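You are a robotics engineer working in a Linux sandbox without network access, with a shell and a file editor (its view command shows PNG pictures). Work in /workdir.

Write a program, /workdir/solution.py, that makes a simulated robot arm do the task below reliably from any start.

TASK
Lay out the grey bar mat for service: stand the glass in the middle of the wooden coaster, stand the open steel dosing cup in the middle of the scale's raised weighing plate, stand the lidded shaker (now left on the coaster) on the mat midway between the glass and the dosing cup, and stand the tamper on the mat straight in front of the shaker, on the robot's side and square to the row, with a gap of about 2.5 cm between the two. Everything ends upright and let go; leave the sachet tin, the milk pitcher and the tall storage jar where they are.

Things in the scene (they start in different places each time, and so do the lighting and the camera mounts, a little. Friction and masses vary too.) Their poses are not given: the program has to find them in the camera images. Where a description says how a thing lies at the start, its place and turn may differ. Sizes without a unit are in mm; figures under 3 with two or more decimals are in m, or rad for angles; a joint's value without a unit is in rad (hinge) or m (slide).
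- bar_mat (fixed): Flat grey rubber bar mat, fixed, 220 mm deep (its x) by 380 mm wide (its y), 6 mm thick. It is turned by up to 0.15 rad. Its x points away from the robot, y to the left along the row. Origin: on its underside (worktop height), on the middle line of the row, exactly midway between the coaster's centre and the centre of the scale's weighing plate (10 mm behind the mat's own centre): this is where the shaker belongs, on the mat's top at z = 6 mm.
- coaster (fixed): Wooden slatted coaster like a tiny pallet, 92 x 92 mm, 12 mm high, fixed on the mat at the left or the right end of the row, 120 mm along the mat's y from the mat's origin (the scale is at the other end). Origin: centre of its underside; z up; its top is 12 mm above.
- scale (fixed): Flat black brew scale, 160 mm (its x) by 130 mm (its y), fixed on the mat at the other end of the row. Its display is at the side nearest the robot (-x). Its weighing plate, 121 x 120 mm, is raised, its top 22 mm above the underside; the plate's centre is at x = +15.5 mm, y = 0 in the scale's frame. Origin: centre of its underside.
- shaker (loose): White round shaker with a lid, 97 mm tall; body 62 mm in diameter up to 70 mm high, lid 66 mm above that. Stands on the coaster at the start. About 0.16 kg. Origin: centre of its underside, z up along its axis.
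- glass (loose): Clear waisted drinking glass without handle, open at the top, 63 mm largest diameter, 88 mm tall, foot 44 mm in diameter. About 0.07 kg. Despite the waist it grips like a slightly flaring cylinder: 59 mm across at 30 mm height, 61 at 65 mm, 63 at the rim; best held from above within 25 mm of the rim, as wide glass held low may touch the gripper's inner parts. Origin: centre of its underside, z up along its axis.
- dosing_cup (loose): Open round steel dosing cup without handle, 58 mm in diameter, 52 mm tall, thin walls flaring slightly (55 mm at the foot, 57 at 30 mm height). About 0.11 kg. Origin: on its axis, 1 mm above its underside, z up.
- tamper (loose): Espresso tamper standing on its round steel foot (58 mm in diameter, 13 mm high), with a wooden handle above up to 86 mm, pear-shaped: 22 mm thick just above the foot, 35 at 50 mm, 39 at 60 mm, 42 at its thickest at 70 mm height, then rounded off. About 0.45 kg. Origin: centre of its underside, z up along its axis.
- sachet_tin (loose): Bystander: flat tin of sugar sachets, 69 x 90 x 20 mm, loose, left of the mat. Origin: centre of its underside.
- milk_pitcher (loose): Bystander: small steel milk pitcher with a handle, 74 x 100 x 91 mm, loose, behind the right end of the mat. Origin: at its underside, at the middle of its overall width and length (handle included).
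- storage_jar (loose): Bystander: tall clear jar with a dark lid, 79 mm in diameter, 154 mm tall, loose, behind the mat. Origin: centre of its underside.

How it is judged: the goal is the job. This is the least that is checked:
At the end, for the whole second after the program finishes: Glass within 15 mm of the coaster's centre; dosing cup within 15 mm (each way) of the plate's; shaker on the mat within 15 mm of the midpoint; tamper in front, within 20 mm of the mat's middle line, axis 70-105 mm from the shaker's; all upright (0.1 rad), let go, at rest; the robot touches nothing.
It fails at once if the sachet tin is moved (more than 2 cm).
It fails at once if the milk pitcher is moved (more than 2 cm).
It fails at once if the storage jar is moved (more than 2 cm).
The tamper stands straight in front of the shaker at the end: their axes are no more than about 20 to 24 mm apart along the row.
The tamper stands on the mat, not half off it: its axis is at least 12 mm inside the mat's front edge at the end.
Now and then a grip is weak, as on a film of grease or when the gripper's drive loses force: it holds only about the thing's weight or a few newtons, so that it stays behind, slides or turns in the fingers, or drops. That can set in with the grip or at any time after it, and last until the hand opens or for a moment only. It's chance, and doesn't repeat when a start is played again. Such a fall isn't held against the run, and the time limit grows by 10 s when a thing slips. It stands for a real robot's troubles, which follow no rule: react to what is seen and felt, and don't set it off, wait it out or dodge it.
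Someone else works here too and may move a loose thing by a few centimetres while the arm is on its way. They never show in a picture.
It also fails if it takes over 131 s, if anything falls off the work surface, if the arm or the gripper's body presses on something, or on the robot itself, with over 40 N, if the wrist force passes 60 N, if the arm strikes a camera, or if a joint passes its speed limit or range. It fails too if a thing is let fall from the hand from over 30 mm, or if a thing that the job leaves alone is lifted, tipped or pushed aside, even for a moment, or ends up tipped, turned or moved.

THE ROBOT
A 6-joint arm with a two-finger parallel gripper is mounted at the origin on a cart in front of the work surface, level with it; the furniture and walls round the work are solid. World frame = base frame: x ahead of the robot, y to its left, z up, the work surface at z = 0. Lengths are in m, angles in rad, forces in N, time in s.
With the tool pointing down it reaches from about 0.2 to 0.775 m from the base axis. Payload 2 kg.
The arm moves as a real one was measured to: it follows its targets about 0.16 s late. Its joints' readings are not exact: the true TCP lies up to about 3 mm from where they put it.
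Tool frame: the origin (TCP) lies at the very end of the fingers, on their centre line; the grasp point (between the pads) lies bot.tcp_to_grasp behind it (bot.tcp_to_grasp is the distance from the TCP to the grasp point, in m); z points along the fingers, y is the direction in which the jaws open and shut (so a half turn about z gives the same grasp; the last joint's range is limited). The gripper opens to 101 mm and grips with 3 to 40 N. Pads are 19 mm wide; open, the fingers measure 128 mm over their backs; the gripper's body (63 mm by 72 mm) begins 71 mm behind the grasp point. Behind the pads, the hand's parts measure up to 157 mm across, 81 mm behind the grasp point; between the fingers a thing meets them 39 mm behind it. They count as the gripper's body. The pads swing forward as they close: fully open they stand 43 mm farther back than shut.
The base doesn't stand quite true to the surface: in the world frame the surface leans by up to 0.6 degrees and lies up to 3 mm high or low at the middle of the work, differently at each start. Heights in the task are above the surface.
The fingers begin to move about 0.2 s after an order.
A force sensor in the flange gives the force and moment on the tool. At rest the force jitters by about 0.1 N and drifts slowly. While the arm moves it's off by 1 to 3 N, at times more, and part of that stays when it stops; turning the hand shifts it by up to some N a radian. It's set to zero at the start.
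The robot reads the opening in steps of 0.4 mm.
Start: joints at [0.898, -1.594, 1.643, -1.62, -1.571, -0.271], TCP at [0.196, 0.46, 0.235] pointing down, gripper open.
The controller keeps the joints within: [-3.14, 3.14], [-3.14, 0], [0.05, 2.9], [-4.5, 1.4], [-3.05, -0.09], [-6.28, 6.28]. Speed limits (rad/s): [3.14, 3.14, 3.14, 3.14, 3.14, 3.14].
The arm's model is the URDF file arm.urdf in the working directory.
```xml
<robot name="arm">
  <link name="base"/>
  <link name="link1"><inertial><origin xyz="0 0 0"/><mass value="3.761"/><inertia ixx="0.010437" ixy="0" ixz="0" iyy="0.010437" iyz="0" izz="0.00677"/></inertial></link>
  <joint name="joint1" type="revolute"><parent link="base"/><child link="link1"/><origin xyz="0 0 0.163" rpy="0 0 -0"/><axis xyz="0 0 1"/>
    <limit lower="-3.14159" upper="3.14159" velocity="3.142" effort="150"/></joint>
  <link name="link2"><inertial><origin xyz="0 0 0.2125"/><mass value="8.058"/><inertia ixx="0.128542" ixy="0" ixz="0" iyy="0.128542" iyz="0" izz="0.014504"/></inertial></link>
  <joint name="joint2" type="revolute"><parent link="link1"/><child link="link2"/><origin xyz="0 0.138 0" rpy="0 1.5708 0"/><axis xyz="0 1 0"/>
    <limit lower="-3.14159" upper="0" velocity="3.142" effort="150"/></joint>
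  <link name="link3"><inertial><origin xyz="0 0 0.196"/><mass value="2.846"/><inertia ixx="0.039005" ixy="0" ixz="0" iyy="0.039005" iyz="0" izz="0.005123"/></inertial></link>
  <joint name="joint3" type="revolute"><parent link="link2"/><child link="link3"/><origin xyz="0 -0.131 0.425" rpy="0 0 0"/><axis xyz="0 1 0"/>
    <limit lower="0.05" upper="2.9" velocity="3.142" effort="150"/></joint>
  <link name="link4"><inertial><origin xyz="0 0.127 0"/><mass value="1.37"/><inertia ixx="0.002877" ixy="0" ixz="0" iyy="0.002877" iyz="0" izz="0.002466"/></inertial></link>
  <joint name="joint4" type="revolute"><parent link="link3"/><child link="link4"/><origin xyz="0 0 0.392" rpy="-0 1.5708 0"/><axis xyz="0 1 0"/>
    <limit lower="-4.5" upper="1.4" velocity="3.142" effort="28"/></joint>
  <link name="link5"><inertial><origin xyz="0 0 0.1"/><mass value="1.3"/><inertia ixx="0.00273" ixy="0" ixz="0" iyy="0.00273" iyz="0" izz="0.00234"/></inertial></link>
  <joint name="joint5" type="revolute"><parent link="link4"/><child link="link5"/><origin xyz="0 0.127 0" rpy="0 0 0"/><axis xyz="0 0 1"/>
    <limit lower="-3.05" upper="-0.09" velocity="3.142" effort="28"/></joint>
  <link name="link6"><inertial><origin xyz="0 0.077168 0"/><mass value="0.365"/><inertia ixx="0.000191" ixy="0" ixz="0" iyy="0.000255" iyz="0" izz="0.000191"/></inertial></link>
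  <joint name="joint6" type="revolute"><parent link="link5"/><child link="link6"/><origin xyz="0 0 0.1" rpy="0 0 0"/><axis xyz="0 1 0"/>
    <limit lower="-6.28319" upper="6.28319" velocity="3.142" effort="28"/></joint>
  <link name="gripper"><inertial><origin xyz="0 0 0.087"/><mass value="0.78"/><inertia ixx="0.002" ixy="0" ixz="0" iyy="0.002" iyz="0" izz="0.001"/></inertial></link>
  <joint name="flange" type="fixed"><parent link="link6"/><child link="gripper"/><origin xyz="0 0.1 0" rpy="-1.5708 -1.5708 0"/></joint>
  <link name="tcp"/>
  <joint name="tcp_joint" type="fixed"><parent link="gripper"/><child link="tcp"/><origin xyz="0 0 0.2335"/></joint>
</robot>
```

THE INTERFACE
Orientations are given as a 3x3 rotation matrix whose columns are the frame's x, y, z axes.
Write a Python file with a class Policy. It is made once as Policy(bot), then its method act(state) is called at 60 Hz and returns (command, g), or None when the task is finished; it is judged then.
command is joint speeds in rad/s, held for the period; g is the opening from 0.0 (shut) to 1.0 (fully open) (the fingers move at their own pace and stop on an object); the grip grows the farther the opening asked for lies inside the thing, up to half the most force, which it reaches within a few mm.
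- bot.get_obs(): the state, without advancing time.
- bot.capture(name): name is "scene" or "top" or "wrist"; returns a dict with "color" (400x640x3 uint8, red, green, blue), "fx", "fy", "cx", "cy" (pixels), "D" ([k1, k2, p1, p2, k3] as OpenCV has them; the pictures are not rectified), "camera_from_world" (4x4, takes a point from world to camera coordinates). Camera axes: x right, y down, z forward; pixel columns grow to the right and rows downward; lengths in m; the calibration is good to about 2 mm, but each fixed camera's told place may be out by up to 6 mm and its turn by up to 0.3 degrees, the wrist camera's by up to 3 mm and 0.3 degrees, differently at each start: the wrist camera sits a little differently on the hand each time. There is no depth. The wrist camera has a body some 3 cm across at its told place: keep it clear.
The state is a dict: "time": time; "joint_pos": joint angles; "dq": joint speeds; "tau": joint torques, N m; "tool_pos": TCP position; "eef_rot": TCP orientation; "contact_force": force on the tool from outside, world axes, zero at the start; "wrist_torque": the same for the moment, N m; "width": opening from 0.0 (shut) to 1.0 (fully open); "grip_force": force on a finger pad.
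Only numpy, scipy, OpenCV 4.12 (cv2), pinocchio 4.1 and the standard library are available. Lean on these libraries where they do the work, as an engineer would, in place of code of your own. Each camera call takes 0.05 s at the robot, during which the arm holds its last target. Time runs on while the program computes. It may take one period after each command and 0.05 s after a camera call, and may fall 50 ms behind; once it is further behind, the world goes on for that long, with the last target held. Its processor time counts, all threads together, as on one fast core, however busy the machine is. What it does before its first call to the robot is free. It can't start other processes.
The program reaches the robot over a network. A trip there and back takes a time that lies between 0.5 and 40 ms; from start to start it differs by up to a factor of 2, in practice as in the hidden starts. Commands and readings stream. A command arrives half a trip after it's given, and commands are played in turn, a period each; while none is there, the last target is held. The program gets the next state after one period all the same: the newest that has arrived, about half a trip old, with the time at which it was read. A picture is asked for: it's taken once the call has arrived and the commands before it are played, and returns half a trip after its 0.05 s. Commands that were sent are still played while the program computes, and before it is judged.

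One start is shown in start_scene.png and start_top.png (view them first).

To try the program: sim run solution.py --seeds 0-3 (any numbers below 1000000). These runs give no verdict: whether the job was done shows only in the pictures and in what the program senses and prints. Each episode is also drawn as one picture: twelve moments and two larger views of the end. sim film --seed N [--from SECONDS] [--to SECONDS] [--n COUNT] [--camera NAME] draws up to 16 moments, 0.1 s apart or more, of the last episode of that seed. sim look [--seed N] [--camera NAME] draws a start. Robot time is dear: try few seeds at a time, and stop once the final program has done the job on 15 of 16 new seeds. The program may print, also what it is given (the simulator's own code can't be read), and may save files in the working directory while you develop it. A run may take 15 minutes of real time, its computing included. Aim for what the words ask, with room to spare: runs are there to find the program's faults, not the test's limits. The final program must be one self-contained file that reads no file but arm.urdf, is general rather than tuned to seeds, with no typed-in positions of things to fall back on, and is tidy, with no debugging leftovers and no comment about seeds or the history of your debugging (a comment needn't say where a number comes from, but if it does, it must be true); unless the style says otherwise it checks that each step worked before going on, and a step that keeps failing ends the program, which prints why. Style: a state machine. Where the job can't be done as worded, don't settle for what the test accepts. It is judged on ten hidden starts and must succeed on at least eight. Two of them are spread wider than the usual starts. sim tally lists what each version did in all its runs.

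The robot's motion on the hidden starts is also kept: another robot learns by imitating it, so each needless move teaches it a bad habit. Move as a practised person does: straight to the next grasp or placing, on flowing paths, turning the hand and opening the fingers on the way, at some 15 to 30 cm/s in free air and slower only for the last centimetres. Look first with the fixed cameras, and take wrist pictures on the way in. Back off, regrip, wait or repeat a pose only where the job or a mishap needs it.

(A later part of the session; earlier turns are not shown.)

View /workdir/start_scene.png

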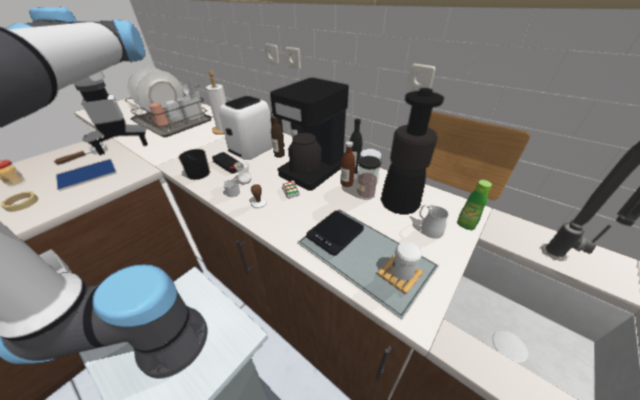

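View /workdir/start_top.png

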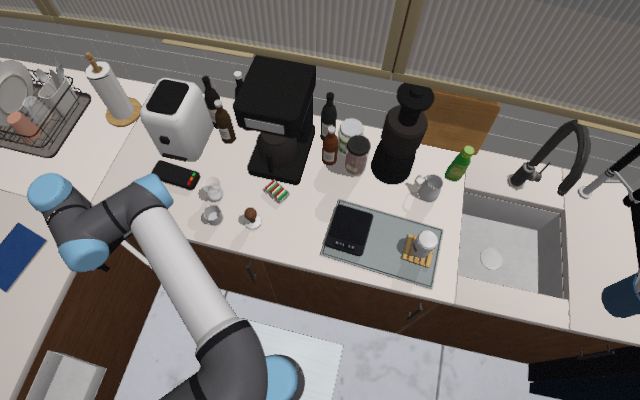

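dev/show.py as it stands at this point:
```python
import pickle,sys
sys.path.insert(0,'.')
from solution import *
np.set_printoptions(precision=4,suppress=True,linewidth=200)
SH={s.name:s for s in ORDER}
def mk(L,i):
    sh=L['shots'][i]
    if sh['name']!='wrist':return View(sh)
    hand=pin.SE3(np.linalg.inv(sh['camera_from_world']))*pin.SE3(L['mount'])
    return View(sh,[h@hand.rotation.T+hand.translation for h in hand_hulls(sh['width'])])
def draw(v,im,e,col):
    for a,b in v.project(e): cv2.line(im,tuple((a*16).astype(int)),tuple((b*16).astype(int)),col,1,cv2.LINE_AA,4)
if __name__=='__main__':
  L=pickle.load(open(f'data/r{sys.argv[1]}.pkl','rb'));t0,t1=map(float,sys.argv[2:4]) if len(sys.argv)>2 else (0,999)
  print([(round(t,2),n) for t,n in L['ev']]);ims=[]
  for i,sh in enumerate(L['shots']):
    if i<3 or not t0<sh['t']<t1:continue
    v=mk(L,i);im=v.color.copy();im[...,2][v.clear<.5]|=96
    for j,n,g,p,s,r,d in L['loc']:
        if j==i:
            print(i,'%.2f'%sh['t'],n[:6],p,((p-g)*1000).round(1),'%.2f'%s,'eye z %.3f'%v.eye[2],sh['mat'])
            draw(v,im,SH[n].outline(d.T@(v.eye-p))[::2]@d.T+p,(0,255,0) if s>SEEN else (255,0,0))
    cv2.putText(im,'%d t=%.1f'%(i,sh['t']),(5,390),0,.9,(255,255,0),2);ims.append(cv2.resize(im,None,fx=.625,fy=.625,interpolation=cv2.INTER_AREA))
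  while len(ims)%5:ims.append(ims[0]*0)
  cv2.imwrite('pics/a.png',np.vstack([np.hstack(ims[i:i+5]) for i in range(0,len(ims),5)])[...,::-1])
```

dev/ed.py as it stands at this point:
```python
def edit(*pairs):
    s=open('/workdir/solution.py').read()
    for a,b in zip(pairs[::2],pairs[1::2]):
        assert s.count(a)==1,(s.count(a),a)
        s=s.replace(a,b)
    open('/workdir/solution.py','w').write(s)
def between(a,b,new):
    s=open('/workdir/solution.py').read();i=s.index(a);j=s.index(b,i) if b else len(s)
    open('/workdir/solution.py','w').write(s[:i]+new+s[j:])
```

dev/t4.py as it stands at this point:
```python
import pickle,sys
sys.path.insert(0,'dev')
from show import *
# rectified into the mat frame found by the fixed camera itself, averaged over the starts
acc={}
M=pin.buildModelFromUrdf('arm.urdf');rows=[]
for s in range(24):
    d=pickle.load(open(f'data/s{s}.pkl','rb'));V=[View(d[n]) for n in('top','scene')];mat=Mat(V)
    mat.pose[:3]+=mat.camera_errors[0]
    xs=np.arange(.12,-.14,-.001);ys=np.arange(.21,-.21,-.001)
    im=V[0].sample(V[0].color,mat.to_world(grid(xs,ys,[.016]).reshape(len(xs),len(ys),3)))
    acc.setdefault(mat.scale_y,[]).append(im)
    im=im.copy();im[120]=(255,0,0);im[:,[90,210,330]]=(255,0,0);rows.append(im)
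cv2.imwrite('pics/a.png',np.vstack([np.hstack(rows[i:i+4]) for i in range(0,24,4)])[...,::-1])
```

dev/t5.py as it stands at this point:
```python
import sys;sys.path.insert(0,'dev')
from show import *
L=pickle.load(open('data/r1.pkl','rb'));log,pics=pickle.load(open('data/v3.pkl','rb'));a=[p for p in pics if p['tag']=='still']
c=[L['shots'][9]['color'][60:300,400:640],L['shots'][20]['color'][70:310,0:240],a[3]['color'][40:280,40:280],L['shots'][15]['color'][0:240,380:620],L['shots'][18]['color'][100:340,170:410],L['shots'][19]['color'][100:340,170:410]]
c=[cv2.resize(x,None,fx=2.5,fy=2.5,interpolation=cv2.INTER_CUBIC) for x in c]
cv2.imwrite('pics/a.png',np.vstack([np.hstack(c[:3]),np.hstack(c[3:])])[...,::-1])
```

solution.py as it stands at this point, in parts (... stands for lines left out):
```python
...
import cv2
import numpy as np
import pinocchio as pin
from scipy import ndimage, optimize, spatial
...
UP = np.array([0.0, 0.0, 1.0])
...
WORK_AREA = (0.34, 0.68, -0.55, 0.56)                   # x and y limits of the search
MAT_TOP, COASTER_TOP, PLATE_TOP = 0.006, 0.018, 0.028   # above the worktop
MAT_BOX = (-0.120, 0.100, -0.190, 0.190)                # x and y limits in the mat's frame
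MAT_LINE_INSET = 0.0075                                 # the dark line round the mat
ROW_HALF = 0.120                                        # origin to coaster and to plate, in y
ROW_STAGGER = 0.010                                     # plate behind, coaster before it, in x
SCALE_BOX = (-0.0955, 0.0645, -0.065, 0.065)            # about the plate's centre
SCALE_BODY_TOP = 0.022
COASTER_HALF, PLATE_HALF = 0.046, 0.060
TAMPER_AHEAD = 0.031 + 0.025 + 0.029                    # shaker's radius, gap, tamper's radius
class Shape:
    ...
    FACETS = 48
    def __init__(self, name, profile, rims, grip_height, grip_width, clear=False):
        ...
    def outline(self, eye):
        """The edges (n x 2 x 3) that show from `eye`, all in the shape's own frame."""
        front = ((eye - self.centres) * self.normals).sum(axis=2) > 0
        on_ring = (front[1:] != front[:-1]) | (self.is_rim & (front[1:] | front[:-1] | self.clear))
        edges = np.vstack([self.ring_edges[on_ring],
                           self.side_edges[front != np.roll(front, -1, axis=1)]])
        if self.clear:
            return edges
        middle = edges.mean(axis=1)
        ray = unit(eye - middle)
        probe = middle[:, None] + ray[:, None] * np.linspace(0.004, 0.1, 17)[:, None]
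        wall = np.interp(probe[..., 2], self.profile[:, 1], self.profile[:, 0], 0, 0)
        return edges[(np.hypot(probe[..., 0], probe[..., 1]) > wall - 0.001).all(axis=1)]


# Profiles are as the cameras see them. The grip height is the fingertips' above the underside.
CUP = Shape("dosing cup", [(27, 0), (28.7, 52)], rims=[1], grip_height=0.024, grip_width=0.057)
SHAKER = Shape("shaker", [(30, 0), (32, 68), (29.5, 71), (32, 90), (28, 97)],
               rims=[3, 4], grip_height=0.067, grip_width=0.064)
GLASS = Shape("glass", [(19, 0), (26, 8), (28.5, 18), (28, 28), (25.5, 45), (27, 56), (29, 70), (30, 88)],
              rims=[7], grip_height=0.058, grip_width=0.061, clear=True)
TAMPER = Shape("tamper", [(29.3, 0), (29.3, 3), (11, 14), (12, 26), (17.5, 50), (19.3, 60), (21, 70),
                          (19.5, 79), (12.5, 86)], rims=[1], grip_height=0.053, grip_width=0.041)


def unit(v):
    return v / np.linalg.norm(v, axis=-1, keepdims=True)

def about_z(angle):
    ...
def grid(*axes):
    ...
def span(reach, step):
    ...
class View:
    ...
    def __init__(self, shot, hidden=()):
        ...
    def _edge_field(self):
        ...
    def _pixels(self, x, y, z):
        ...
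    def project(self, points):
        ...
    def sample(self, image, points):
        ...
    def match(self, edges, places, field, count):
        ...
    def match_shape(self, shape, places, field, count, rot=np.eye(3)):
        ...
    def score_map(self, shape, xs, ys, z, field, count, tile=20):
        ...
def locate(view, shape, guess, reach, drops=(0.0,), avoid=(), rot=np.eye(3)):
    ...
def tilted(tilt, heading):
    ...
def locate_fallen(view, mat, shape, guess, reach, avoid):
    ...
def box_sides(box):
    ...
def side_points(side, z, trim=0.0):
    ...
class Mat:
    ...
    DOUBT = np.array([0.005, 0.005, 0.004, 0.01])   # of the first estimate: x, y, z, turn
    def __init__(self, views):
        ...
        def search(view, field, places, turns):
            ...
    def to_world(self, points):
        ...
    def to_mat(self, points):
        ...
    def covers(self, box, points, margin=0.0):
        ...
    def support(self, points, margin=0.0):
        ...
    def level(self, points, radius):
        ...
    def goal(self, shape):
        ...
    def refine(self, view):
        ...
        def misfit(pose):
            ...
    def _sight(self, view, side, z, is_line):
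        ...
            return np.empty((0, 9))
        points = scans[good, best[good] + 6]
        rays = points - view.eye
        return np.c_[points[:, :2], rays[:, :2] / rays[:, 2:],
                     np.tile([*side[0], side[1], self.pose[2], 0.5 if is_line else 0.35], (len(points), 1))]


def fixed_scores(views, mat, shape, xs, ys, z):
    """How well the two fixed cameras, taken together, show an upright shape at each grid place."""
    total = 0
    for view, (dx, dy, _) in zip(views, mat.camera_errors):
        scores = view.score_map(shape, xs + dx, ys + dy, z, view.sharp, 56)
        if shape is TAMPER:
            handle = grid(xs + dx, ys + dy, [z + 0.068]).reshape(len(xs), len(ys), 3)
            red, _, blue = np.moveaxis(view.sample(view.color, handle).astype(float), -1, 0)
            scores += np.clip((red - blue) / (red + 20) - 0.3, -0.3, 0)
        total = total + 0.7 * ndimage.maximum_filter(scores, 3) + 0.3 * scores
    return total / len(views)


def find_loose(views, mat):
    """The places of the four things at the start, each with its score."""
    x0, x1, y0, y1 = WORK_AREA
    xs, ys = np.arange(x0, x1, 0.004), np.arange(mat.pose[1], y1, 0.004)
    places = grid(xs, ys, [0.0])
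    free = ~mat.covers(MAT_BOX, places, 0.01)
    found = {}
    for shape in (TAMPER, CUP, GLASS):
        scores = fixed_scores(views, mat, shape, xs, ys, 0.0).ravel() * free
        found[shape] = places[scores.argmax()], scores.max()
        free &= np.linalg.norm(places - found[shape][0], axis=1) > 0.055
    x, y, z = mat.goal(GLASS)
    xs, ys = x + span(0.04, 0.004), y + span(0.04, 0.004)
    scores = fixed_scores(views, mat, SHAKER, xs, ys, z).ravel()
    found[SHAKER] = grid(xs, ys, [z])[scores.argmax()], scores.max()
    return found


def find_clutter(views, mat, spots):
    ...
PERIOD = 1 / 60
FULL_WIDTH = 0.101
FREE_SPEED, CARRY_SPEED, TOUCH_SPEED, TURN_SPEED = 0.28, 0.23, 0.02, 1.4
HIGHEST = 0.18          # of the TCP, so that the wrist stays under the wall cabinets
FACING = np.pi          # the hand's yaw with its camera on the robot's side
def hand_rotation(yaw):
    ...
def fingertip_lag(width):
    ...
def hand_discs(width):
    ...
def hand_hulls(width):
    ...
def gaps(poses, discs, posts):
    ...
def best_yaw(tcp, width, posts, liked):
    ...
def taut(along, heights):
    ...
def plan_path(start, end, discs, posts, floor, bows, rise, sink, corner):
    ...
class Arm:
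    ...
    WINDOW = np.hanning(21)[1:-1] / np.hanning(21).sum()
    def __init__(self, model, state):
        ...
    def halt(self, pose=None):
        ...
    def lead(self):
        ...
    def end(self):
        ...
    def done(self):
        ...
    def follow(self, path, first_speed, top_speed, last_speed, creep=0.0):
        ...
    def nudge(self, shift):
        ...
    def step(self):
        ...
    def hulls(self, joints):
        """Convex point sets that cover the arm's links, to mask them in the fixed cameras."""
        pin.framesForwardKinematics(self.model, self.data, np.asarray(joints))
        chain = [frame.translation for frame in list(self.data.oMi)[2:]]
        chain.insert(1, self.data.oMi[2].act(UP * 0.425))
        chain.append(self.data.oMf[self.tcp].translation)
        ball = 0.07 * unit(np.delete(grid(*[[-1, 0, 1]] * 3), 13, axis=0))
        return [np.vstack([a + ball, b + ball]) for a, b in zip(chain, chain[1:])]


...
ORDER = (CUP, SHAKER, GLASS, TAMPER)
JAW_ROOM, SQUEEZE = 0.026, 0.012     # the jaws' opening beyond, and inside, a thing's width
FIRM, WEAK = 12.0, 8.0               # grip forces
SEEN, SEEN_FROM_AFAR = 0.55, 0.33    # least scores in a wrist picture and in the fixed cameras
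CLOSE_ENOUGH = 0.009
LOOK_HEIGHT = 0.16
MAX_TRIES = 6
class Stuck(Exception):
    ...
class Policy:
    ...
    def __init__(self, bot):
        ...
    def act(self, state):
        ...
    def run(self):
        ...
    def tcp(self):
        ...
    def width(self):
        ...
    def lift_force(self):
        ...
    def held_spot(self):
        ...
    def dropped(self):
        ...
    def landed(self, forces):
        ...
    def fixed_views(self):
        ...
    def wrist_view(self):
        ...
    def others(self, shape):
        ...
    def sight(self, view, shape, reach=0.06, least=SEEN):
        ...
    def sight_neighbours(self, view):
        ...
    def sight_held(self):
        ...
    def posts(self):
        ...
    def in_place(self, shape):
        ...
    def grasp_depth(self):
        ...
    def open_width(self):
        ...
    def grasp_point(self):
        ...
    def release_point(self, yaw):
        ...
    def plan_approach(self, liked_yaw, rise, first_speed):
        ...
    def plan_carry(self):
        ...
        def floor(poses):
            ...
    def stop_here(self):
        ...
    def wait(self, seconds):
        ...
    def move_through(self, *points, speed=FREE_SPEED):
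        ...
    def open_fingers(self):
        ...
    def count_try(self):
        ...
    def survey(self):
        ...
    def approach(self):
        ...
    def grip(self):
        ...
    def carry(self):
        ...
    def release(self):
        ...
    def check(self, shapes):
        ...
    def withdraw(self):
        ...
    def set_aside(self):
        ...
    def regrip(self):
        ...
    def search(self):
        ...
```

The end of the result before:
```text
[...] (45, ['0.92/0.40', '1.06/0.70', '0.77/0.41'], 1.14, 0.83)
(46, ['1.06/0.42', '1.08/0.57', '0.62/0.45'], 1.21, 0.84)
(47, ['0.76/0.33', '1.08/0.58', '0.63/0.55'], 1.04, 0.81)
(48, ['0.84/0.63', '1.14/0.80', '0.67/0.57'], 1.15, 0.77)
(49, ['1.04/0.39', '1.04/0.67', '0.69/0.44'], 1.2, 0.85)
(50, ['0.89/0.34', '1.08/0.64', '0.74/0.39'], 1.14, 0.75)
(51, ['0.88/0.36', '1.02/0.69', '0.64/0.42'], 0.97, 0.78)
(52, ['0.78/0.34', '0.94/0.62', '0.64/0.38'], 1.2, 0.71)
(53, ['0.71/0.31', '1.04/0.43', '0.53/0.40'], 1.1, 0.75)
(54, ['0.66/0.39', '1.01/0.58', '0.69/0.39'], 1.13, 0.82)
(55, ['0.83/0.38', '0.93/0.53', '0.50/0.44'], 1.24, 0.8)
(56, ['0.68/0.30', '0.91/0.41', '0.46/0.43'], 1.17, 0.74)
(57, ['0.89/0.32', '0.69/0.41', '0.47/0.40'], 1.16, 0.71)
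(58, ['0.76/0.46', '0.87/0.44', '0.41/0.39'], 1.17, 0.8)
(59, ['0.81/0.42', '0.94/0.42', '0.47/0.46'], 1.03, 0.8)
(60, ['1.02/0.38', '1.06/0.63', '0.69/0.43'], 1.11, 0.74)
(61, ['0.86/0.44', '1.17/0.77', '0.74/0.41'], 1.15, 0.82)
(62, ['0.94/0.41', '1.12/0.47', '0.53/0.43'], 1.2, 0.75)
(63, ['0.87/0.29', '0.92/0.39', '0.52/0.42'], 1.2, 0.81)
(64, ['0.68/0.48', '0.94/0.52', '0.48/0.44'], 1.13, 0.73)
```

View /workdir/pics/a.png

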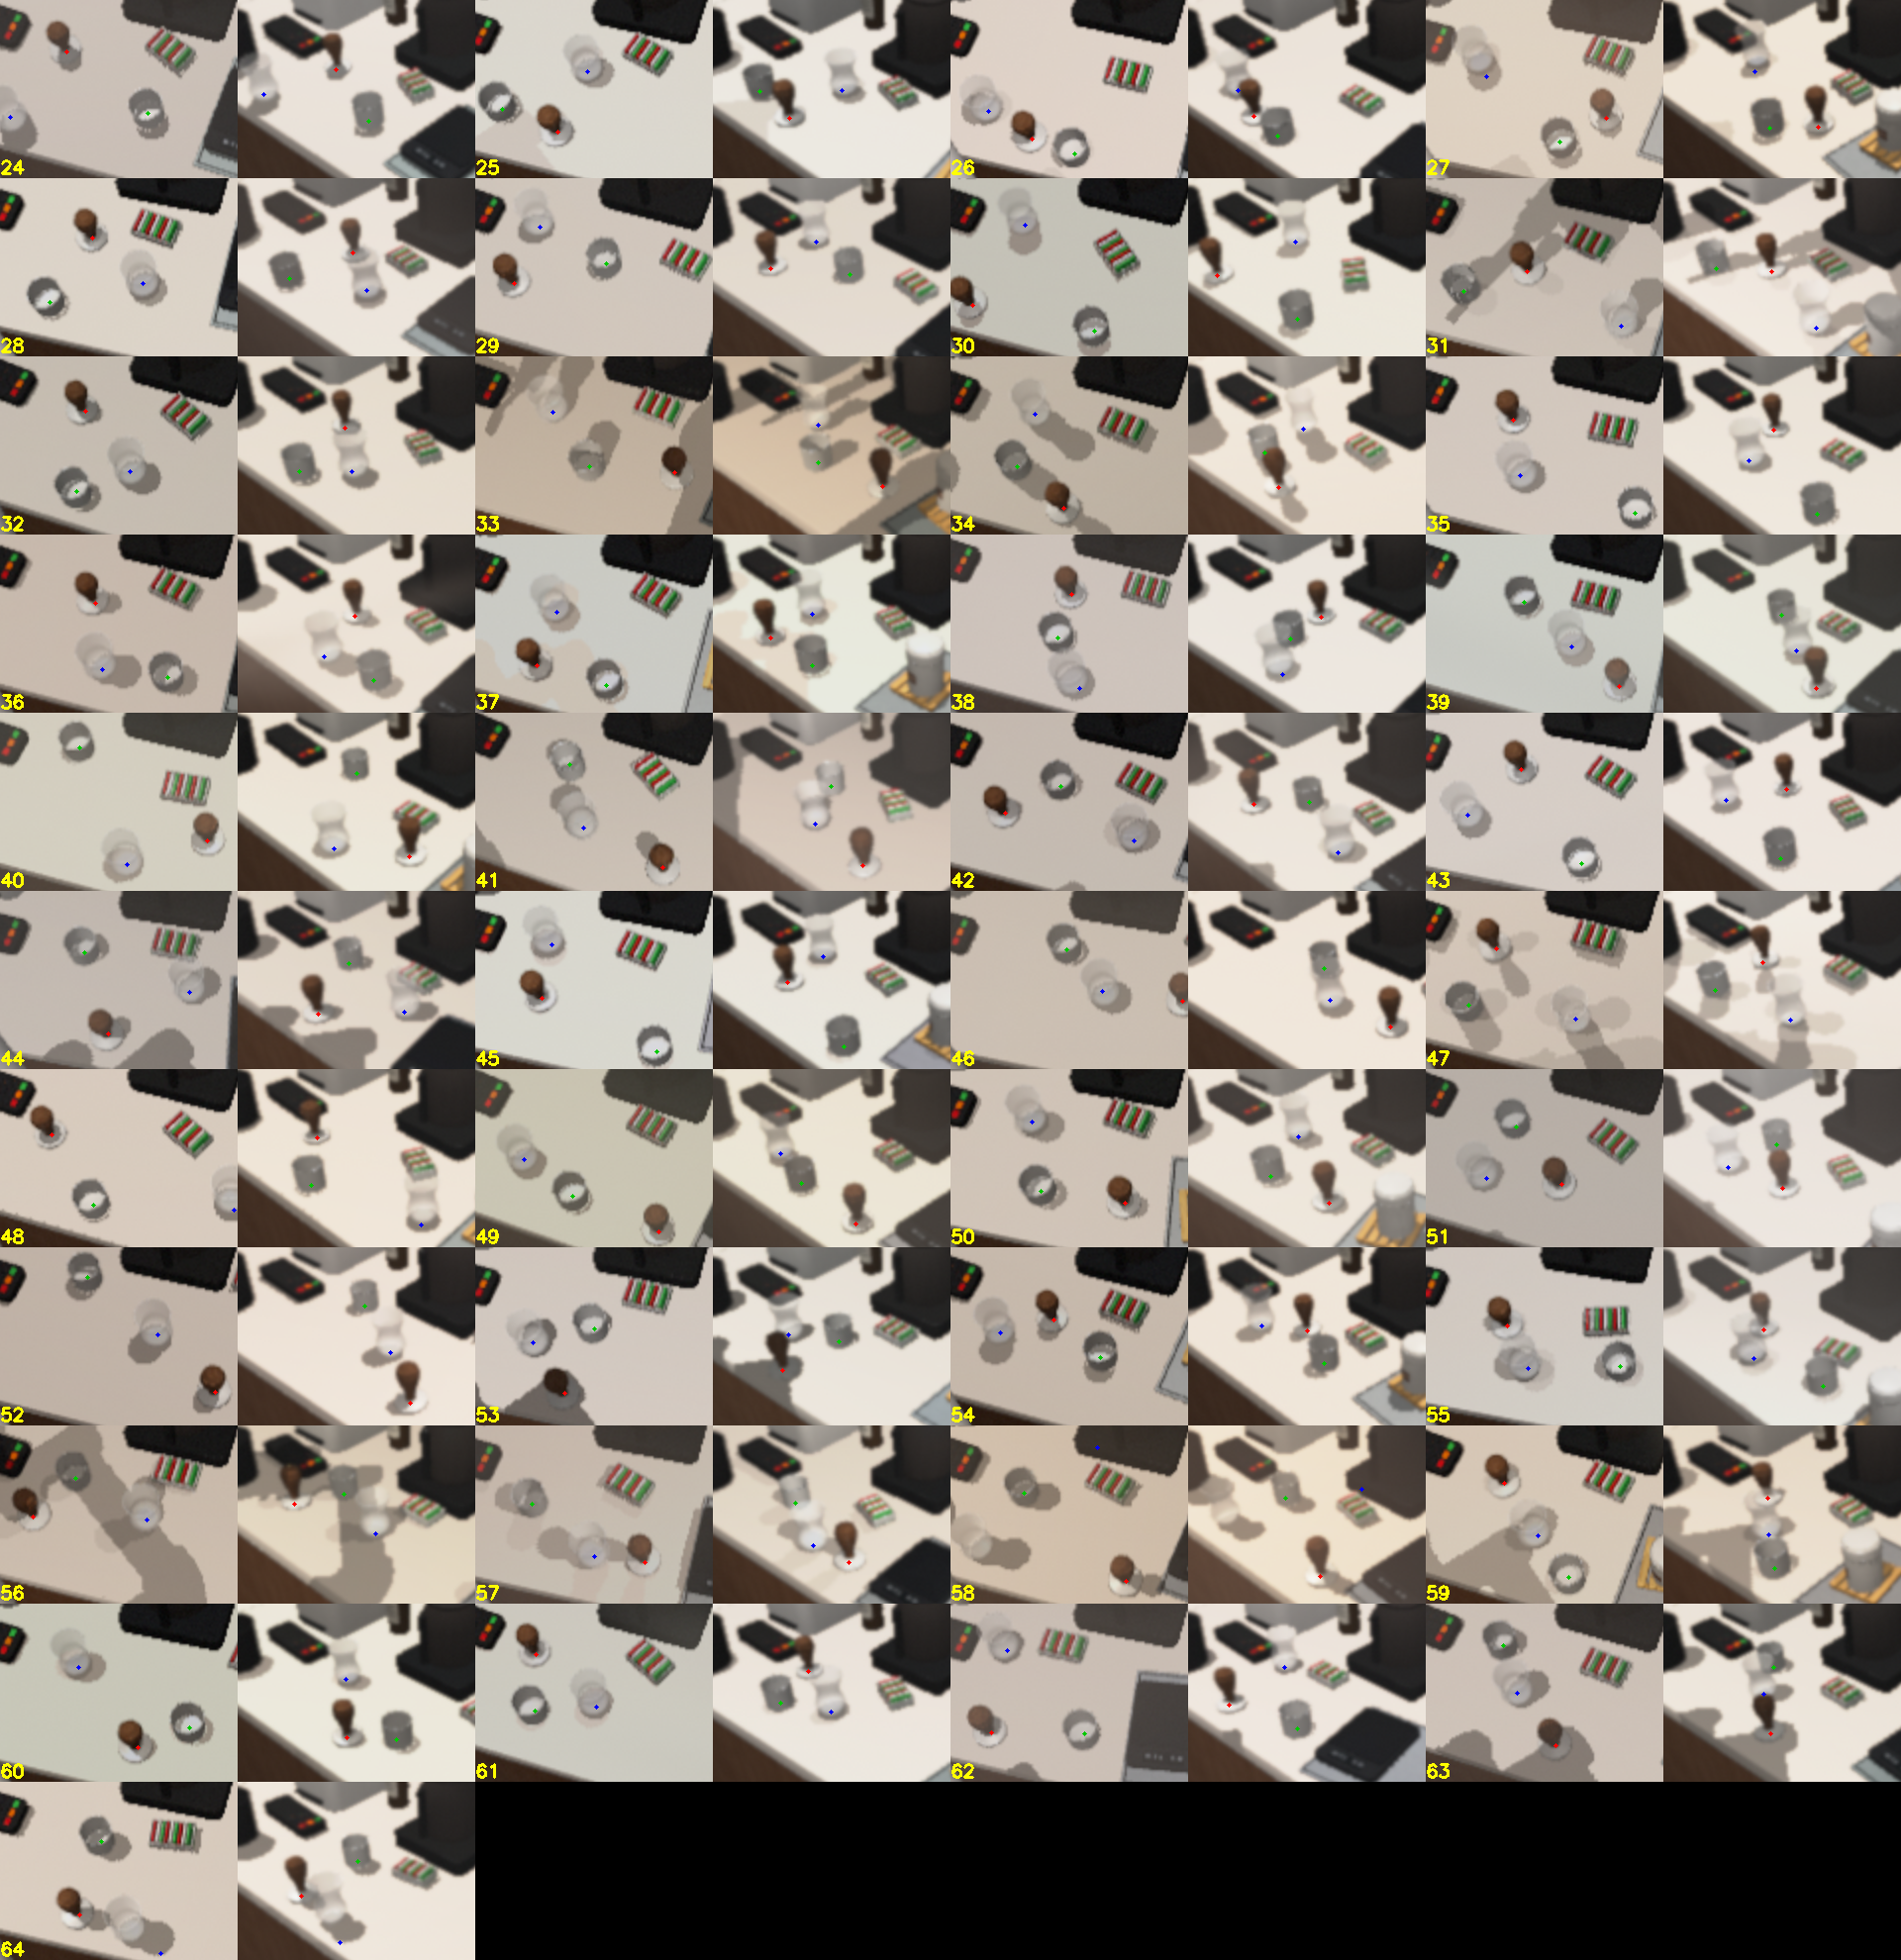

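```bash
cd /workdir; cat > dev/t7.py <<'E'
import sys;sys.path.insert(0,'dev')
from show import *
import solution as S
from multiprocessing import Pool
M=pin.buildModelFromUrdf('arm.urdf')
def load(s):
    d=pickle.load(open(f'data/s{s}.pkl','rb'));arm=Arm(M,d['st']);return [View(d[n],arm.hulls(d['st']['joint_pos'])) for n in('top','scene')]
def lab(s):
    V=load(s);mat=Mat(V);f={k.name:v[0] for k,v in find_loose(V,mat).items()}
    if s in(3,64,58):
        g=np.array([.41,.222]) if s!=58 else np.array([.42,.43])
        xs,ys=g[0]+span(.03,.002),g[1]+span(.03,.002);sc=fixed_scores(V,mat,GLASS,xs,ys,0);f['glass']=grid(xs,ys,[0.])[sc.argmax()];print(s,f['glass'],sc.max())
    return mat,f
if __name__=='__main__':
    R=Pool(4).map(lab,range(65));pickle.dump(R,open('data/labels.pkl','wb'))
    # mean appearance of the glass, in a plane through its axis facing each camera
    out=[]
    for k in(0,1):
        A=[];B=[]
        for s,(mat,f) in enumerate(R):
            v=load(s)[k];p=f['glass']+mat.camera_errors[k];xs,ys=p[0]+span(.006,.001),p[1]+span(.006,.001);P=grid(xs,ys,[0.]);p=P[v.match_shape(GLASS,P,v.sharp,96).argmax()]
            r=unit(v.eye-p);a=unit(np.cross(UP,r));b=np.cross(r,a)
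            pts=p+grid(np.arange(.11,-.05,-.0004),span(.06,.0004))@np.array([b,a]);pts=pts.reshape(400,-1,3)
            c=v.sample(v.color,pts).astype(float);w=np.percentile(c.reshape(-1,3),75,axis=0);A.append(c/w);F=v.sample(v.sharp,pts);B.append(np.hypot(F[...,0],F[...,1]))
        m=np.median(A,0);im=np.clip((m-.6)*500,0,255).astype(np.uint8);ch=np.clip(128+np.median([x[...,2]-x[...,0] for x in A],0)*1500,0,255).astype(np.uint8)
        o=im.copy()
        for e in GLASS.outline(v.eye-p).reshape(-1,3):cv2.circle(o,(int(150+e@a/.0004),int((.11-e@b)/.0004)),1,(255,0,0),-1)
        out.append(np.hstack([im,o,np.dstack([ch]*3),np.dstack([np.clip(np.mean(B,0)*200,0,255).astype(np.uint8)]*3)]))
    cv2.imwrite('pics/a.png',np.vstack(out)[...,::-1])
E
python3 dev/t7.py
```

View /workdir/pics/a.png

```text
3 [0.402 0.22  0.   ] 0.39292112
58 [0.408 0.41  0.   ] 0.38046274
```

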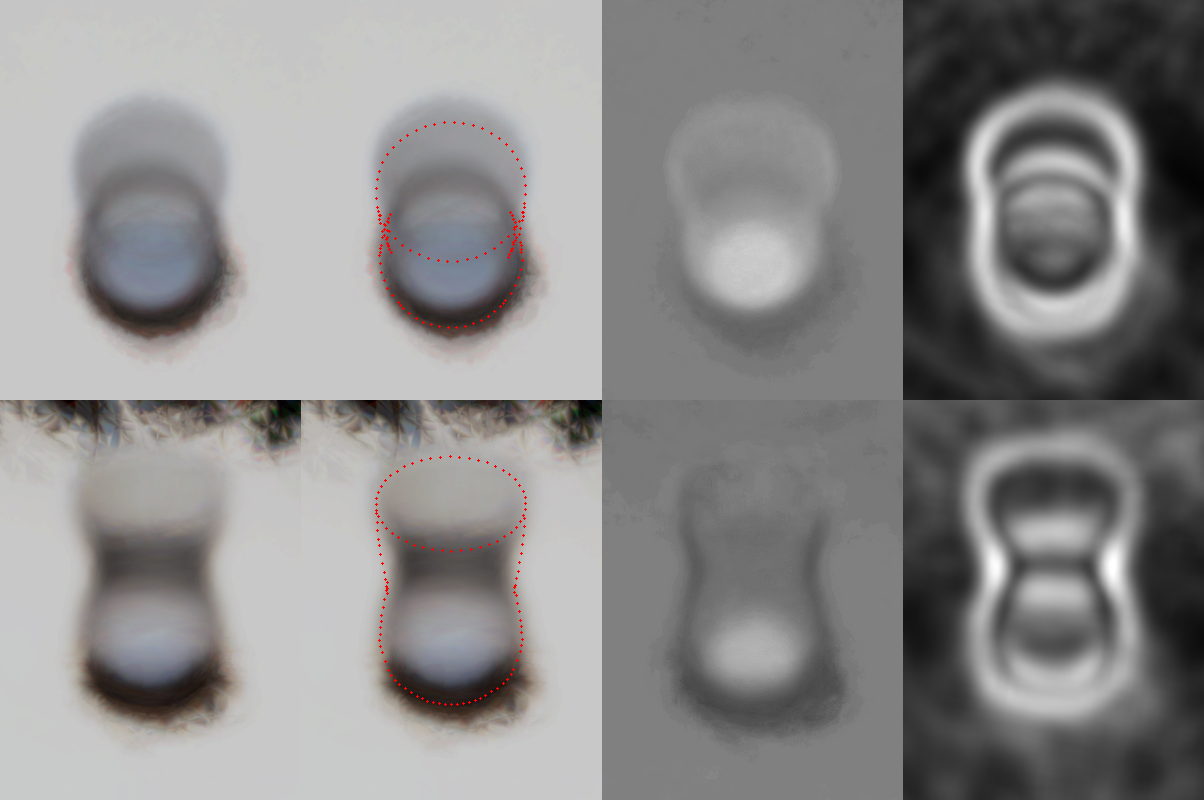

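```bash
cd /workdir; cat > dev/t8.py <<'E'
import sys;sys.path.insert(0,'dev')
from t7 import *
R=pickle.load(open('data/labels.pkl','rb'));R[64][1]['glass']=np.array([.402,.22,0])
PR={'old':GLASS,'waist':Shape('g',[(19,0),(25,7),(28,18),(27,30),(22.5,46),(23.5,55),(28.5,72),(30.5,88)],[7],0,0,True)}
def one(s):
    V=load(s);mat,f=R[s];xs,ys=np.arange(.34,.68,.004),np.arange(mat.pose[1],.56,.004);P=grid(xs,ys,[0.])
    free=~mat.covers(MAT_BOX,P,.01)&(np.linalg.norm(P-f['tamper'],axis=1)>.055)&(np.linalg.norm(P-f['dosing cup'],axis=1)>.055)
    o={k:fixed_scores(V,mat,sh,xs,ys,0).ravel() for k,sh in PR.items()}
    for i,(v,e) in enumerate(zip(V,mat.camera_errors)):
        c=np.log(v.color.astype('f')+20);ch=c[...,2]-c[...,0];pts=(P+e+UP*.01).reshape(len(xs),len(ys),3)
        o['b%d'%i]=v.sample(cv2.GaussianBlur(ch,(0,0),2)-cv2.GaussianBlur(ch,(0,0),6),pts).ravel()
        o['c%d'%i]=v.sample(cv2.GaussianBlur(ch,(0,0),2),pts).ravel();o['c%d'%i]-=np.median(o['c%d'%i])
        g=v.sample(cv2.GaussianBlur(v.grey,(0,0),2),pts).ravel();o['g%d'%i]=g-np.percentile(g,70)
    d=np.linalg.norm(P-f['glass'],axis=1);return o,d<.012,free&(d>.03)
D=Pool(4).map(one,range(65))
for k in('b0','b1','c0','c1','g0','g1'):
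    t=[o[k][np.where(T,o['waist'],-9).argmax()] for o,T,F in D];n=[o[k][np.where(F,o['waist'],-9).argmax()] for o,T,F in D]
    print(k,np.percentile(t,[0,5,50,95,100]),np.percentile(n,[0,5,50,95,100]))
def ev(n,f):
    m=np.array([f(o)[T].max()-f(o)[F].max() for o,T,F in D]);print(n,np.sort(m)[:6],np.argsort(m)[:4],np.median(m),min(f(o)[T].max() for o,T,F in D))
ev('old',lambda o:o['old']);ev('waist',lambda o:o['waist'])
for wb in(0,2,4,8):
  for wg in(0,.5,1):
    for cl in(.02,.04):
      ev((wb,wg,cl),lambda o:o['waist']+sum(wb*np.clip(o['b%d'%i],-cl,cl)+wg*np.clip(o['g%d'%i]+.2,-.4,0) for i in(0,1))/2)
E
python3 dev/t8.py
```

```text
b0 [-0.0286  0.0196  0.0349  0.0643  0.0671] [-0.0517 -0.0251  0.0049  0.0417  0.0605]
b1 [-0.1716  0.0002  0.0302  0.0567  0.0835] [-0.1525 -0.0321  0.0024  0.0498  0.0793]
c0 [-0.0404  0.      0.0453  0.0898  0.098 ] [-0.0988 -0.0538 -0.0035  0.1114  0.132 ]
c1 [-0.3105 -0.034   0.0227  0.0597  0.0941] [-0.306  -0.0591 -0.0147  0.081   0.1405]
g0 [-0.3148 -0.2315 -0.1318 -0.0617 -0.0064] [-1.7593 -1.7397 -0.2574  0.0004  0.0085]
g1 [-0.741  -0.3532 -0.1379 -0.0088  0.0096] [-1.6736 -1.5369 -0.3302 -0.0014  0.0083]
old [-0.077  -0.0757 -0.0136  0.0023  0.0293  0.0396] [ 3 64 58 59] 0.21649885 0.3940375
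waist [-0.0729  0.0007  0.0208  0.0232  0.0535  0.0624] [58  7  3 64] 0.20356965 0.29572108
(0, 0, 0.02) [-0.0729  0.0007  0.0208  0.0232  0.0535  0.0624] [58  7  3 64] 0.20356965 0.29572108
(0, 0, 0.04) [-0.0729  0.0007  0.0208  0.0232  0.0535  0.0624] [58  7  3 64] 0.20356965 0.29572108
(0, 0.5, 0.02) [-0.0239 -0.0023  0.0253  0.0265  0.0669  0.0851] [58 27  3 64] 0.24400482 0.29572108
(0, 0.5, 0.04) [-0.0239 -0.0023  0.0253  0.0265  0.0669  0.0851] [58 27  3 64] 0.24400482 0.29572108
(0, 1, 0.02) [-0.0722 -0.0239  0.0253  0.0265  0.0552  0.071 ] [27 58  3 64] 0.25272468 0.29572108
(0, 1, 0.04) [-0.0722 -0.0239  0.0253  0.0265  0.0552  0.071 ] [27 58  3 64] 0.25272468 0.29572108
(2, 0, 0.02) [-0.0489 -0.0173  0.0356  0.0399  0.0425  0.0748] [58 27  7  3] 0.24613065 0.33326983
(2, 0, 0.04) [-0.0617 -0.0384  0.0575  0.0605  0.0617  0.0622] [27 58  3 64] 0.24880457 0.34380767
(2, 0.5, 0.02) [-0.0823  0.0255  0.0539  0.0612  0.0637  0.116 ] [27 58 48  3] 0.2815992 0.33326983
(2, 0.5, 0.04) [-0.1337  0.0361  0.049   0.067   0.07    0.1248] [27 58 48  3] 0.29205674 0.34380767
(2, 1, 0.02) [-0.1522  0.0255  0.0422  0.0682  0.0706  0.0759] [27 58 48  3] 0.2729254 0.33326983
(2, 1, 0.04) [-0.2035  0.0361  0.0374  0.0649  0.074   0.0769] [27 58 48 13] 0.29205674 0.34301093
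(4, 0, 0.02) [-0.0867 -0.0251  0.0525  0.0586  0.0615  0.0661] [27 58 48  3] 0.25342417 0.37116027
(4, 0, 0.04) [-0.1756 -0.004   0.0356  0.0428  0.0719  0.0737] [27 58 33 48] 0.26572073 0.3922359
(4, 0.5, 0.02) [-0.1605  0.0408  0.043   0.0691  0.072   0.1269] [27 48 58  3] 0.29302523 0.37116027
(4, 0.5, 0.04) [-0.2494  0.0312  0.0377  0.0807  0.0845  0.0895] [27 48 58  3] 0.31660792 0.3922359
(4, 1, 0.02) [-0.2322  0.0292  0.043   0.0581  0.0761  0.0789] [27 48 58 13] 0.28780958 0.31440282
(4, 1, 0.04) [-0.3283  0.013   0.0195  0.0377  0.0876  0.0914] [27 13 48 58] 0.32437876 0.2982682
(8, 0, 0.02) [-0.1933  0.0233  0.0265  0.0761  0.0797  0.0916] [27 58 48  3] 0.26577008 0.44864568
(8, 0, 0.04) [-0.3533 -0.0259 -0.0049  0.0049  0.0071  0.015 ] [27 33 44 58] 0.25401974 0.47457618
(8, 0.5, 0.02) [-0.2656  0.0148  0.0424  0.0849  0.0884  0.0992] [27 48 58  3] 0.33610547 0.37909847
(8, 0.5, 0.04) [-0.4256 -0.0332 -0.0045  0.0067  0.019   0.0333] [27 13 48 58] 0.3196661 0.37909847
(8, 1, 0.02) [-0.3429 -0.0008  0.0031  0.0424  0.0919  0.0953] [27 13 48 58] 0.33610547 0.28362072
(8, 1, 0.04) [-0.5029 -0.1134 -0.0162  0.0067  0.0221  0.0333] [27 13 48 58] 0.3196661 0.28362072
```

```bash
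cd /workdir; cat > dev/t9.py <<'E'
import sys;sys.path.insert(0,'dev')
from show import *
body=[(19,0),(25,7),(28,18),(27,30),(22.5,46),(23.5,55),(28.5,72)]
PR={'old':GLASS,'single':Shape('g',body+[(30.2,88)],[7],0,0,True),'dbl':Shape('g',body+[(31,88),(29.4,88)],[7,8],0,0,True),'dbl2':Shape('g',body+[(30.6,88),(29.2,88)],[7,8],0,0,True),'dbl3':Shape('g',body+[(31.3,88),(29.8,88)],[7,8],0,0,True)}
res={k:[] for k in PR};res2={k:[] for k in PR}
for s in range(2,8):
    L=pickle.load(open(f'data/r{s}.pkl','rb'));mat=Mat.__new__(Mat);mat.__dict__=L['mat']
    T=np.array([x[0]['time'] for x in L['st']])
    for j,n,g,p,sc,r,d in L['loc']:
        if n!='glass' or sc<.5:continue
        sh=L['shots'][j]
        if r<.01:
            v=View(sh);hand=pin.SE3(np.linalg.inv(sh['camera_from_world']))*pin.SE3(L['mount']);g=hand.act(np.array([0,0,.047]))
            o=''
            for k,S in PR.items():
                q,c=locate(v,S,g,.007,np.arange(-.006,.032,.003));o+=' %s %s %.2f'%(k,(hand.actInv(q)*1000).round(1),c)
            print(s,o)
        else:
            v=mk(L,j);g=p.copy();g[2]=mat.support(p)
            for k,S in PR.items():
                q,c=locate(v,S,g,.06);res[k].append((c,(q[2]-g[2])*1000,np.hypot(*(q-p)[:2])*1000))
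for k in PR:print(k,np.percentile(res[k],[0,10,50,90,100],axis=0).T.round(2).tolist())
E
python3 dev/t9.py
```

```text
2  old [ 2.2 -1.4 44. ] 0.74 single [-0.6 -0.4 47. ] 0.70 dbl [ 1.8 -0.2 43. ] 0.75 dbl2 [ 2.6  0.  42. ] 0.72 dbl3 [ 0.8 -0.3 45. ] 0.73
2  old [ 0.2 -0.5 47. ] 0.71 single [ 1.5 -1.4 46. ] 0.68 dbl [ 1.8 -0.2 44. ] 0.77 dbl2 [ 2.5  0.  43. ] 0.71 dbl3 [ 0.8 -0.4 46. ] 0.77
2  old [ 0.1 -0.5 47. ] 0.75 single [-3.1 -0.1 51. ] 0.59 dbl [ 1.8 -0.1 44. ] 0.73 dbl2 [ 2.6 -0.1 43. ] 0.69 dbl3 [ 0.7 -0.3 46. ] 0.73
2  old [-0.3 -0.6 48. ] 0.74 single [-1.  -0.7 49. ] 0.71 dbl [ 1.5 -0.2 45. ] 0.74 dbl2 [ 2.1 -0.1 44. ] 0.69 dbl3 [ 0.3 -0.5 47. ] 0.76
3  old [ 4.1 -0.  42. ] 0.69 single [ 0.1 -0.1 47. ] 0.70 dbl [ 2.4  0.1 43. ] 0.70 dbl2 [ 2.4 -0.3 44. ] 0.58 dbl3 [ 0.9 -0.4 46. ] 0.69
3  old [ 0.6 -0.1 46. ] 0.68 single [ 1.4 -0.3 43. ] 0.69 dbl [ 2.1 -0.3 44. ] 0.65 dbl2 [-0.  -1.8 48. ] 0.56 dbl3 [ 1.3 -0.1 45. ] 0.71
4  old [ 0.2 -0.3 46. ] 0.65 single [-0.8 -0.6 48. ] 0.67 dbl [ 1.7 -0.3 44. ] 0.70 dbl2 [ 2.3 -0.  43. ] 0.67 dbl3 [ 1.  -0.2 45. ] 0.70
4  old [ 0.  -0.6 46. ] 0.71 single [-0.6 -0.6 47. ] 0.67 dbl [ 1.6 -0.3 44. ] 0.68 dbl2 [ 2.  -0.1 44. ] 0.62 dbl3 [ 0.8 -0.4 45. ] 0.69
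4  old [-0.1 -0.5 47. ] 0.63 single [-0.7 -0.6 48. ] 0.66 dbl [ 1.7 -0.3 44. ] 0.67 dbl2 [ 2.6 -0.2 43. ] 0.64 dbl3 [ 0.7 -0.5 46. ] 0.76
5  old [-0.4 -0.6 48. ] 0.70 single [-1.1 -0.6 49. ] 0.63 dbl [ 1.7 -0.2 44. ] 0.68 dbl2 [ 2.  -0.1 44. ] 0.64 dbl3 [ 0.3 -0.5 47. ] 0.72
5  old [-0.5 -0.6 48. ] 0.63 single [-0.9 -0.6 49. ] 0.64 dbl [ 1.3 -0.3 45. ] 0.65 dbl2 [ 0.9 -1.2 46. ] 0.56 dbl3 [ 0.3 -0.5 47. ] 0.61
5  old [-3.  -4.3 55. ] 0.56 single [-6.8 -3.6 61. ] 0.51 dbl [-0.2  0.5 48. ] 0.51 dbl2 [ 0.3  0.8 48. ] 0.49 dbl3 [ 0.6 -0.4 46. ] 0.63
6  old [ 2.1 -0.6 45. ] 0.76 single [ 1.9  0.3 45. ] 0.70 dbl [ 1.2  0.3 45. ] 0.77 dbl2 [ 2.1  0.3 44. ] 0.73 dbl3 [ 0.6  0.2 46. ] 0.76
6  old [ 2.1 -0.6 45. ] 0.61 single [-1.2 -0.1 49. ] 0.59 dbl [ 1.2  0.3 45. ] 0.65 dbl2 [ 2.4  0.5 43. ] 0.64 dbl3 [-1.4 -0.8 51. ] 0.63
7  old [ 0.  -1.9 47. ] 0.66 single [-0.4 -2.  48. ] 0.67 dbl [ 1.1 -1.7 47. ] 0.60 dbl2 [ 2.1 -1.4 45. ] 0.59 dbl3 [ 0.3 -2.  48. ] 0.69
7  old [-1.2 -2.6 51. ] 0.62 single [ 1.4 -1.5 43. ] 0.59 dbl [ 2.1 -1.7 44. ] 0.62 dbl2 [ 3.2 -1.6 42. ] 0.59 dbl3 [ 0.1 -2.5 49. ] 0.60
7  old [-1.2 -2.6 51. ] 0.58 single [-0.2 -1.9 48. ] 0.61 dbl [-0.1 -2.9 49. ] 0.55 dbl2 [ 2.3 -1.6 45. ] 0.64 dbl3 [ 0.5 -1.7 48. ] 0.69
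old [[0.46, 0.66, 0.96, 1.04, 1.09], [-7.0, -3.7, -1.0, 2.0, 4.0], [0.05, 0.08, 0.22, 1.63, 17.79]]
single [[0.6, 0.66, 0.89, 1.01, 1.04], [-7.0, -5.7, -3.0, 0.7, 5.0], [0.16, 0.37, 0.9, 3.01, 6.09]]
dbl [[0.52, 0.58, 0.83, 0.97, 1.0], [-8.0, -5.0, 1.0, 4.0, 7.0], [0.21, 0.48, 1.74, 3.67, 4.31]]
dbl2 [[0.51, 0.57, 0.82, 0.91, 0.93], [-6.0, -0.7, 3.0, 5.0, 8.0], [1.08, 1.43, 2.43, 4.65, 6.99]]
dbl3 [[0.53, 0.61, 0.86, 0.96, 1.02], [-8.0, -7.0, -1.0, 1.0, 5.0], [0.49, 0.62, 0.97, 3.37, 5.22]]
```

```bash
cd /workdir/dev; python3 - <<'E'
from ed import *
between('GLASS = Shape','TAMPER = Shape','''GLASS = Shape("glass", [(19, 0), (25, 7), (28, 18), (27, 30), (22.5, 46), (23.5, 55), (28.5, 72), (31.3, 88),
                        (29.8, 88)], rims=[7, 8], grip_height=0.058, grip_width=0.061, clear=True)
''')
between('def fixed_scores','def find_loose','''def colour_cue(view, shape, places):
    """Adds to the outline's score: the tamper's handle is brown, the glass's bulb light and bluish."""
    red, _, blue = cv2.split(np.log(view.color.astype(np.float32) + 20))
    if shape is TAMPER:
        return np.clip(view.sample(red - blue, places + UP * 0.068) - 0.3, -0.3, 0)
    if shape is GLASS:
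        bulb = places + UP * 0.01
        tint = cv2.GaussianBlur(blue - red, (0, 0), 2) - cv2.GaussianBlur(blue - red, (0, 0), 6)
        light = view.sample(cv2.GaussianBlur(view.grey, (0, 0), 2), bulb)
        return (4 * np.clip(view.sample(tint, bulb), -0.02, 0.02)
                + 0.5 * np.clip(light - np.percentile(light, 70) + 0.2, -0.4, 0))
    return 0.0


def fixed_scores(views, mat, shape, xs, ys, z):
    """How well the two fixed cameras, taken together, show an upright shape at each grid place."""
    total = 0
    for view, (dx, dy, _) in zip(views, mat.camera_errors):
        scores = view.score_map(shape, xs + dx, ys + dy, z, view.sharp, 64)
        scores += colour_cue(view, shape, grid(xs + dx, ys + dy, [z]).reshape(len(xs), len(ys), 3))
        total = total + 0.7 * ndimage.maximum_filter(scores, 3) + 0.3 * scores
    return total / len(views)


''')
edit("ball = 0.07 *","ball = 0.058 *")
E
cd ..; cat > dev/t10.py <<'E'
import sys;sys.path.insert(0,'dev')
from t7 import *
R=pickle.load(open('data/labels.pkl','rb'));R[64][1]['glass']=np.array([.402,.22,0])
def one(s):
    V=load(s);mat,f=R[s];xs,ys=np.arange(.34,.68,.004),np.arange(mat.pose[1],.56,.004);P=grid(xs,ys,[0.])
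    free=~mat.covers(MAT_BOX,P,.01);o=[]
    for sh in(TAMPER,CUP,GLASS):
        S=fixed_scores(V,mat,sh,xs,ys,0).ravel()*free;d=np.linalg.norm(P-f[sh.name],axis=1);o+=[S[d<.025].max(),S[d<.025].max()-S[d>.035].max()];free&=d>.055
    return o
D=np.array(Pool(4).map(one,range(65)))
for c in D.T:print(np.sort(c)[:7],np.argsort(c)[:7],np.median(c))
E
python3 dev/t10.py
cat > dev/t11.py <<'E'
import sys;sys.path.insert(0,'dev')
from show import *
import solution as S
# joint fit of line inset, scale edges and heights over all runs
rows=[]
seeds=[1,2,3,4,5,6,7];P0=[]
for k,s in enumerate(seeds):
    L=pickle.load(open(f'data/r{s}.pkl','rb'));mat=Mat.__new__(Mat);mat.__dict__=L['mat'];P0.append(mat.pose)
    line = np.add(MAT_BOX, np.array([1, -1, 1, -1]) * MAT_LINE_INSET)
    for i,sh in enumerate(L['shots']):
        if sh['name']!='wrist' or i<3:continue
        v=mk(L,i);eye=mat.to_mat(v.eye)
        for b,(box,il) in enumerate(((line,True),(mat.scale_box,False))):
            for j,side in enumerate(box_sides(box)):
                top=not(il or eye[:2]@side[0]>side[1]);r=mat._sight(v,side,SCALE_BODY_TOP if top else MAT_TOP,il)
                rows.append(np.c_[r,np.tile([k,b,j,top],(len(r),1))])
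A=np.vstack(rows);k,b,j,top=A[:,9:].astype(int).T;P0=np.array(P0)
def res(x):
    P=P0+x[:28].reshape(7,4);p=P[k];e=x[28:]
    dz=np.where(b==1,np.where(top,np.where(j==0,e[7],e[5]),e[6]),0)
    seen=A[:,:2]+A[:,2:4]*(p[:,2]+dz-A[:,7])[:,None]-p[:,:2];c,s=np.cos(p[:,3]),np.sin(p[:,3])
    off=(seen[:,0]*c+seen[:,1]*s)*A[:,4]+(-seen[:,0]*s+seen[:,1]*c)*A[:,5]-A[:,6]
    off-=np.where(b==0,np.where(j<2,e[0],e[1]),np.select([j==0,j==1],[e[2],e[3]],e[4]))
    return np.r_[np.arcsinh(off/.001),e/.01]
r=optimize.least_squares(res,np.zeros(36),x_scale=.001);print(r.x[:28].reshape(7,4)*1000);print('line x,y; scale back,front,side; ztop side, zbottom, ztop back',r.x[28:]*1000,np.std(r.fun))
for k_,s in enumerate(seeds[1:]):
    L=pickle.load(open(f'data/r{s}.pkl','rb'));mat=Mat.__new__(Mat);mat.__dict__=L['mat'];z=P0[k_+1,2]+r.x[4*(k_+1)+2];o={}
    for j_,n,g,p,sc,rr,d in L['loc']:
        if rr>.01 and mat.support(p)>mat.pose[2] and sc>.6:o.setdefault(n[:3],[]).append(int(round((p[2]-mat.support(p)+mat.pose[2]-z)*1000)))
    T=np.array([x[0]['time'] for x in L['st']])
    land=[(L['st'][np.searchsorted(T,t)][0]['tool_pos'][2]-z-sup-sh.grip_height+fingertip_lag(sh.grip_width))*1000 for t,sh,sup in zip([t for t,n in L['ev'] if n=='release'],ORDER,(.028,.006,.018,.006))]
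    print(s,o,np.round(land,1))
E
python3 dev/t11.py
```

```text
[0.5741 0.6626 0.6676 0.6678 0.693  0.7132 0.7134] [33 10 64  3 26 34 54] 0.90214956
[0.1698 0.181  0.182  0.2231 0.2406 0.2468 0.2635] [48 64  3 33 34 24 10] 0.49950218
[0.7054 0.7736 0.8031 0.8111 0.8145 0.8445 0.8894] [41 57 14 20 33 58 31] 1.0606626
[0.041  0.106  0.2252 0.2721 0.2766 0.2797 0.2922] [14 41 25  5 43  6 36] 0.4085672
[0.3898 0.437  0.4715 0.4763 0.4971 0.4974 0.5076] [27 58 26  7 56 63 13] 0.65175855
[-0.1202  0.048   0.0538  0.0816  0.0838  0.0894  0.0944] [27  7 58  3 64 55 26] 0.257888
[[-0.1013  0.2427  0.1073  1.138 ]
 [-0.0102 -0.5343  0.2353 -1.544 ]
 [ 0.2556 -0.3048 -0.401  -0.9484]
 [-0.1196 -0.1975  0.4487  0.7166]
 [ 0.2854  0.2452 -0.3597  0.7637]
 [-0.0907  0.1026  0.301   0.9009]
 [-0.0479 -0.1913  0.2378 -1.1387]]
line x,y; scale back,front,side; ztop side, zbottom, ztop back [ 0.1516 -0.1773 -4.4814  1.3908 -0.2423 -1.1496  4.238   1.9932] 0.7517400689149452
2 {'dos': [6, 5], 'sha': [-6, -5, -4, -2, -3], 'gla': [-3, -6], 'tam': [-6]} [ 2.5 -2.7 -2.6 -5.4]
3 {'dos': [3, -8], 'sha': [-4, -1, -1, -2, -4], 'gla': [-3, -2], 'tam': [-7]} [ 0.7 -0.5 -1.8 -6.9]
4 {'dos': [4, 0], 'sha': [-2, -2, -2, -4, -4], 'gla': [-2, -2, -2], 'tam': [-6]} [-0.9 -2.2 -0.8 -3.4]
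5 {'dos': [2, 0], 'sha': [-3, -3, -2, -3, -4], 'gla': [-2, -4], 'tam': [-6]} [-8.5 -0.4 -1.8 -4.5]
6 {'dos': [3, -4], 'sha': [-4, -3, -3, -3, -3], 'gla': [-2, -5], 'tam': [-5]} [-6.9 -3.1 -1.4 -3.9]
7 {'dos': [5, 4], 'sha': [-4, -3, -3, -1, -3], 'gla': [-3, -6], 'tam': [-7]} [-5.5 -2.1 -3.8  1.3]
```

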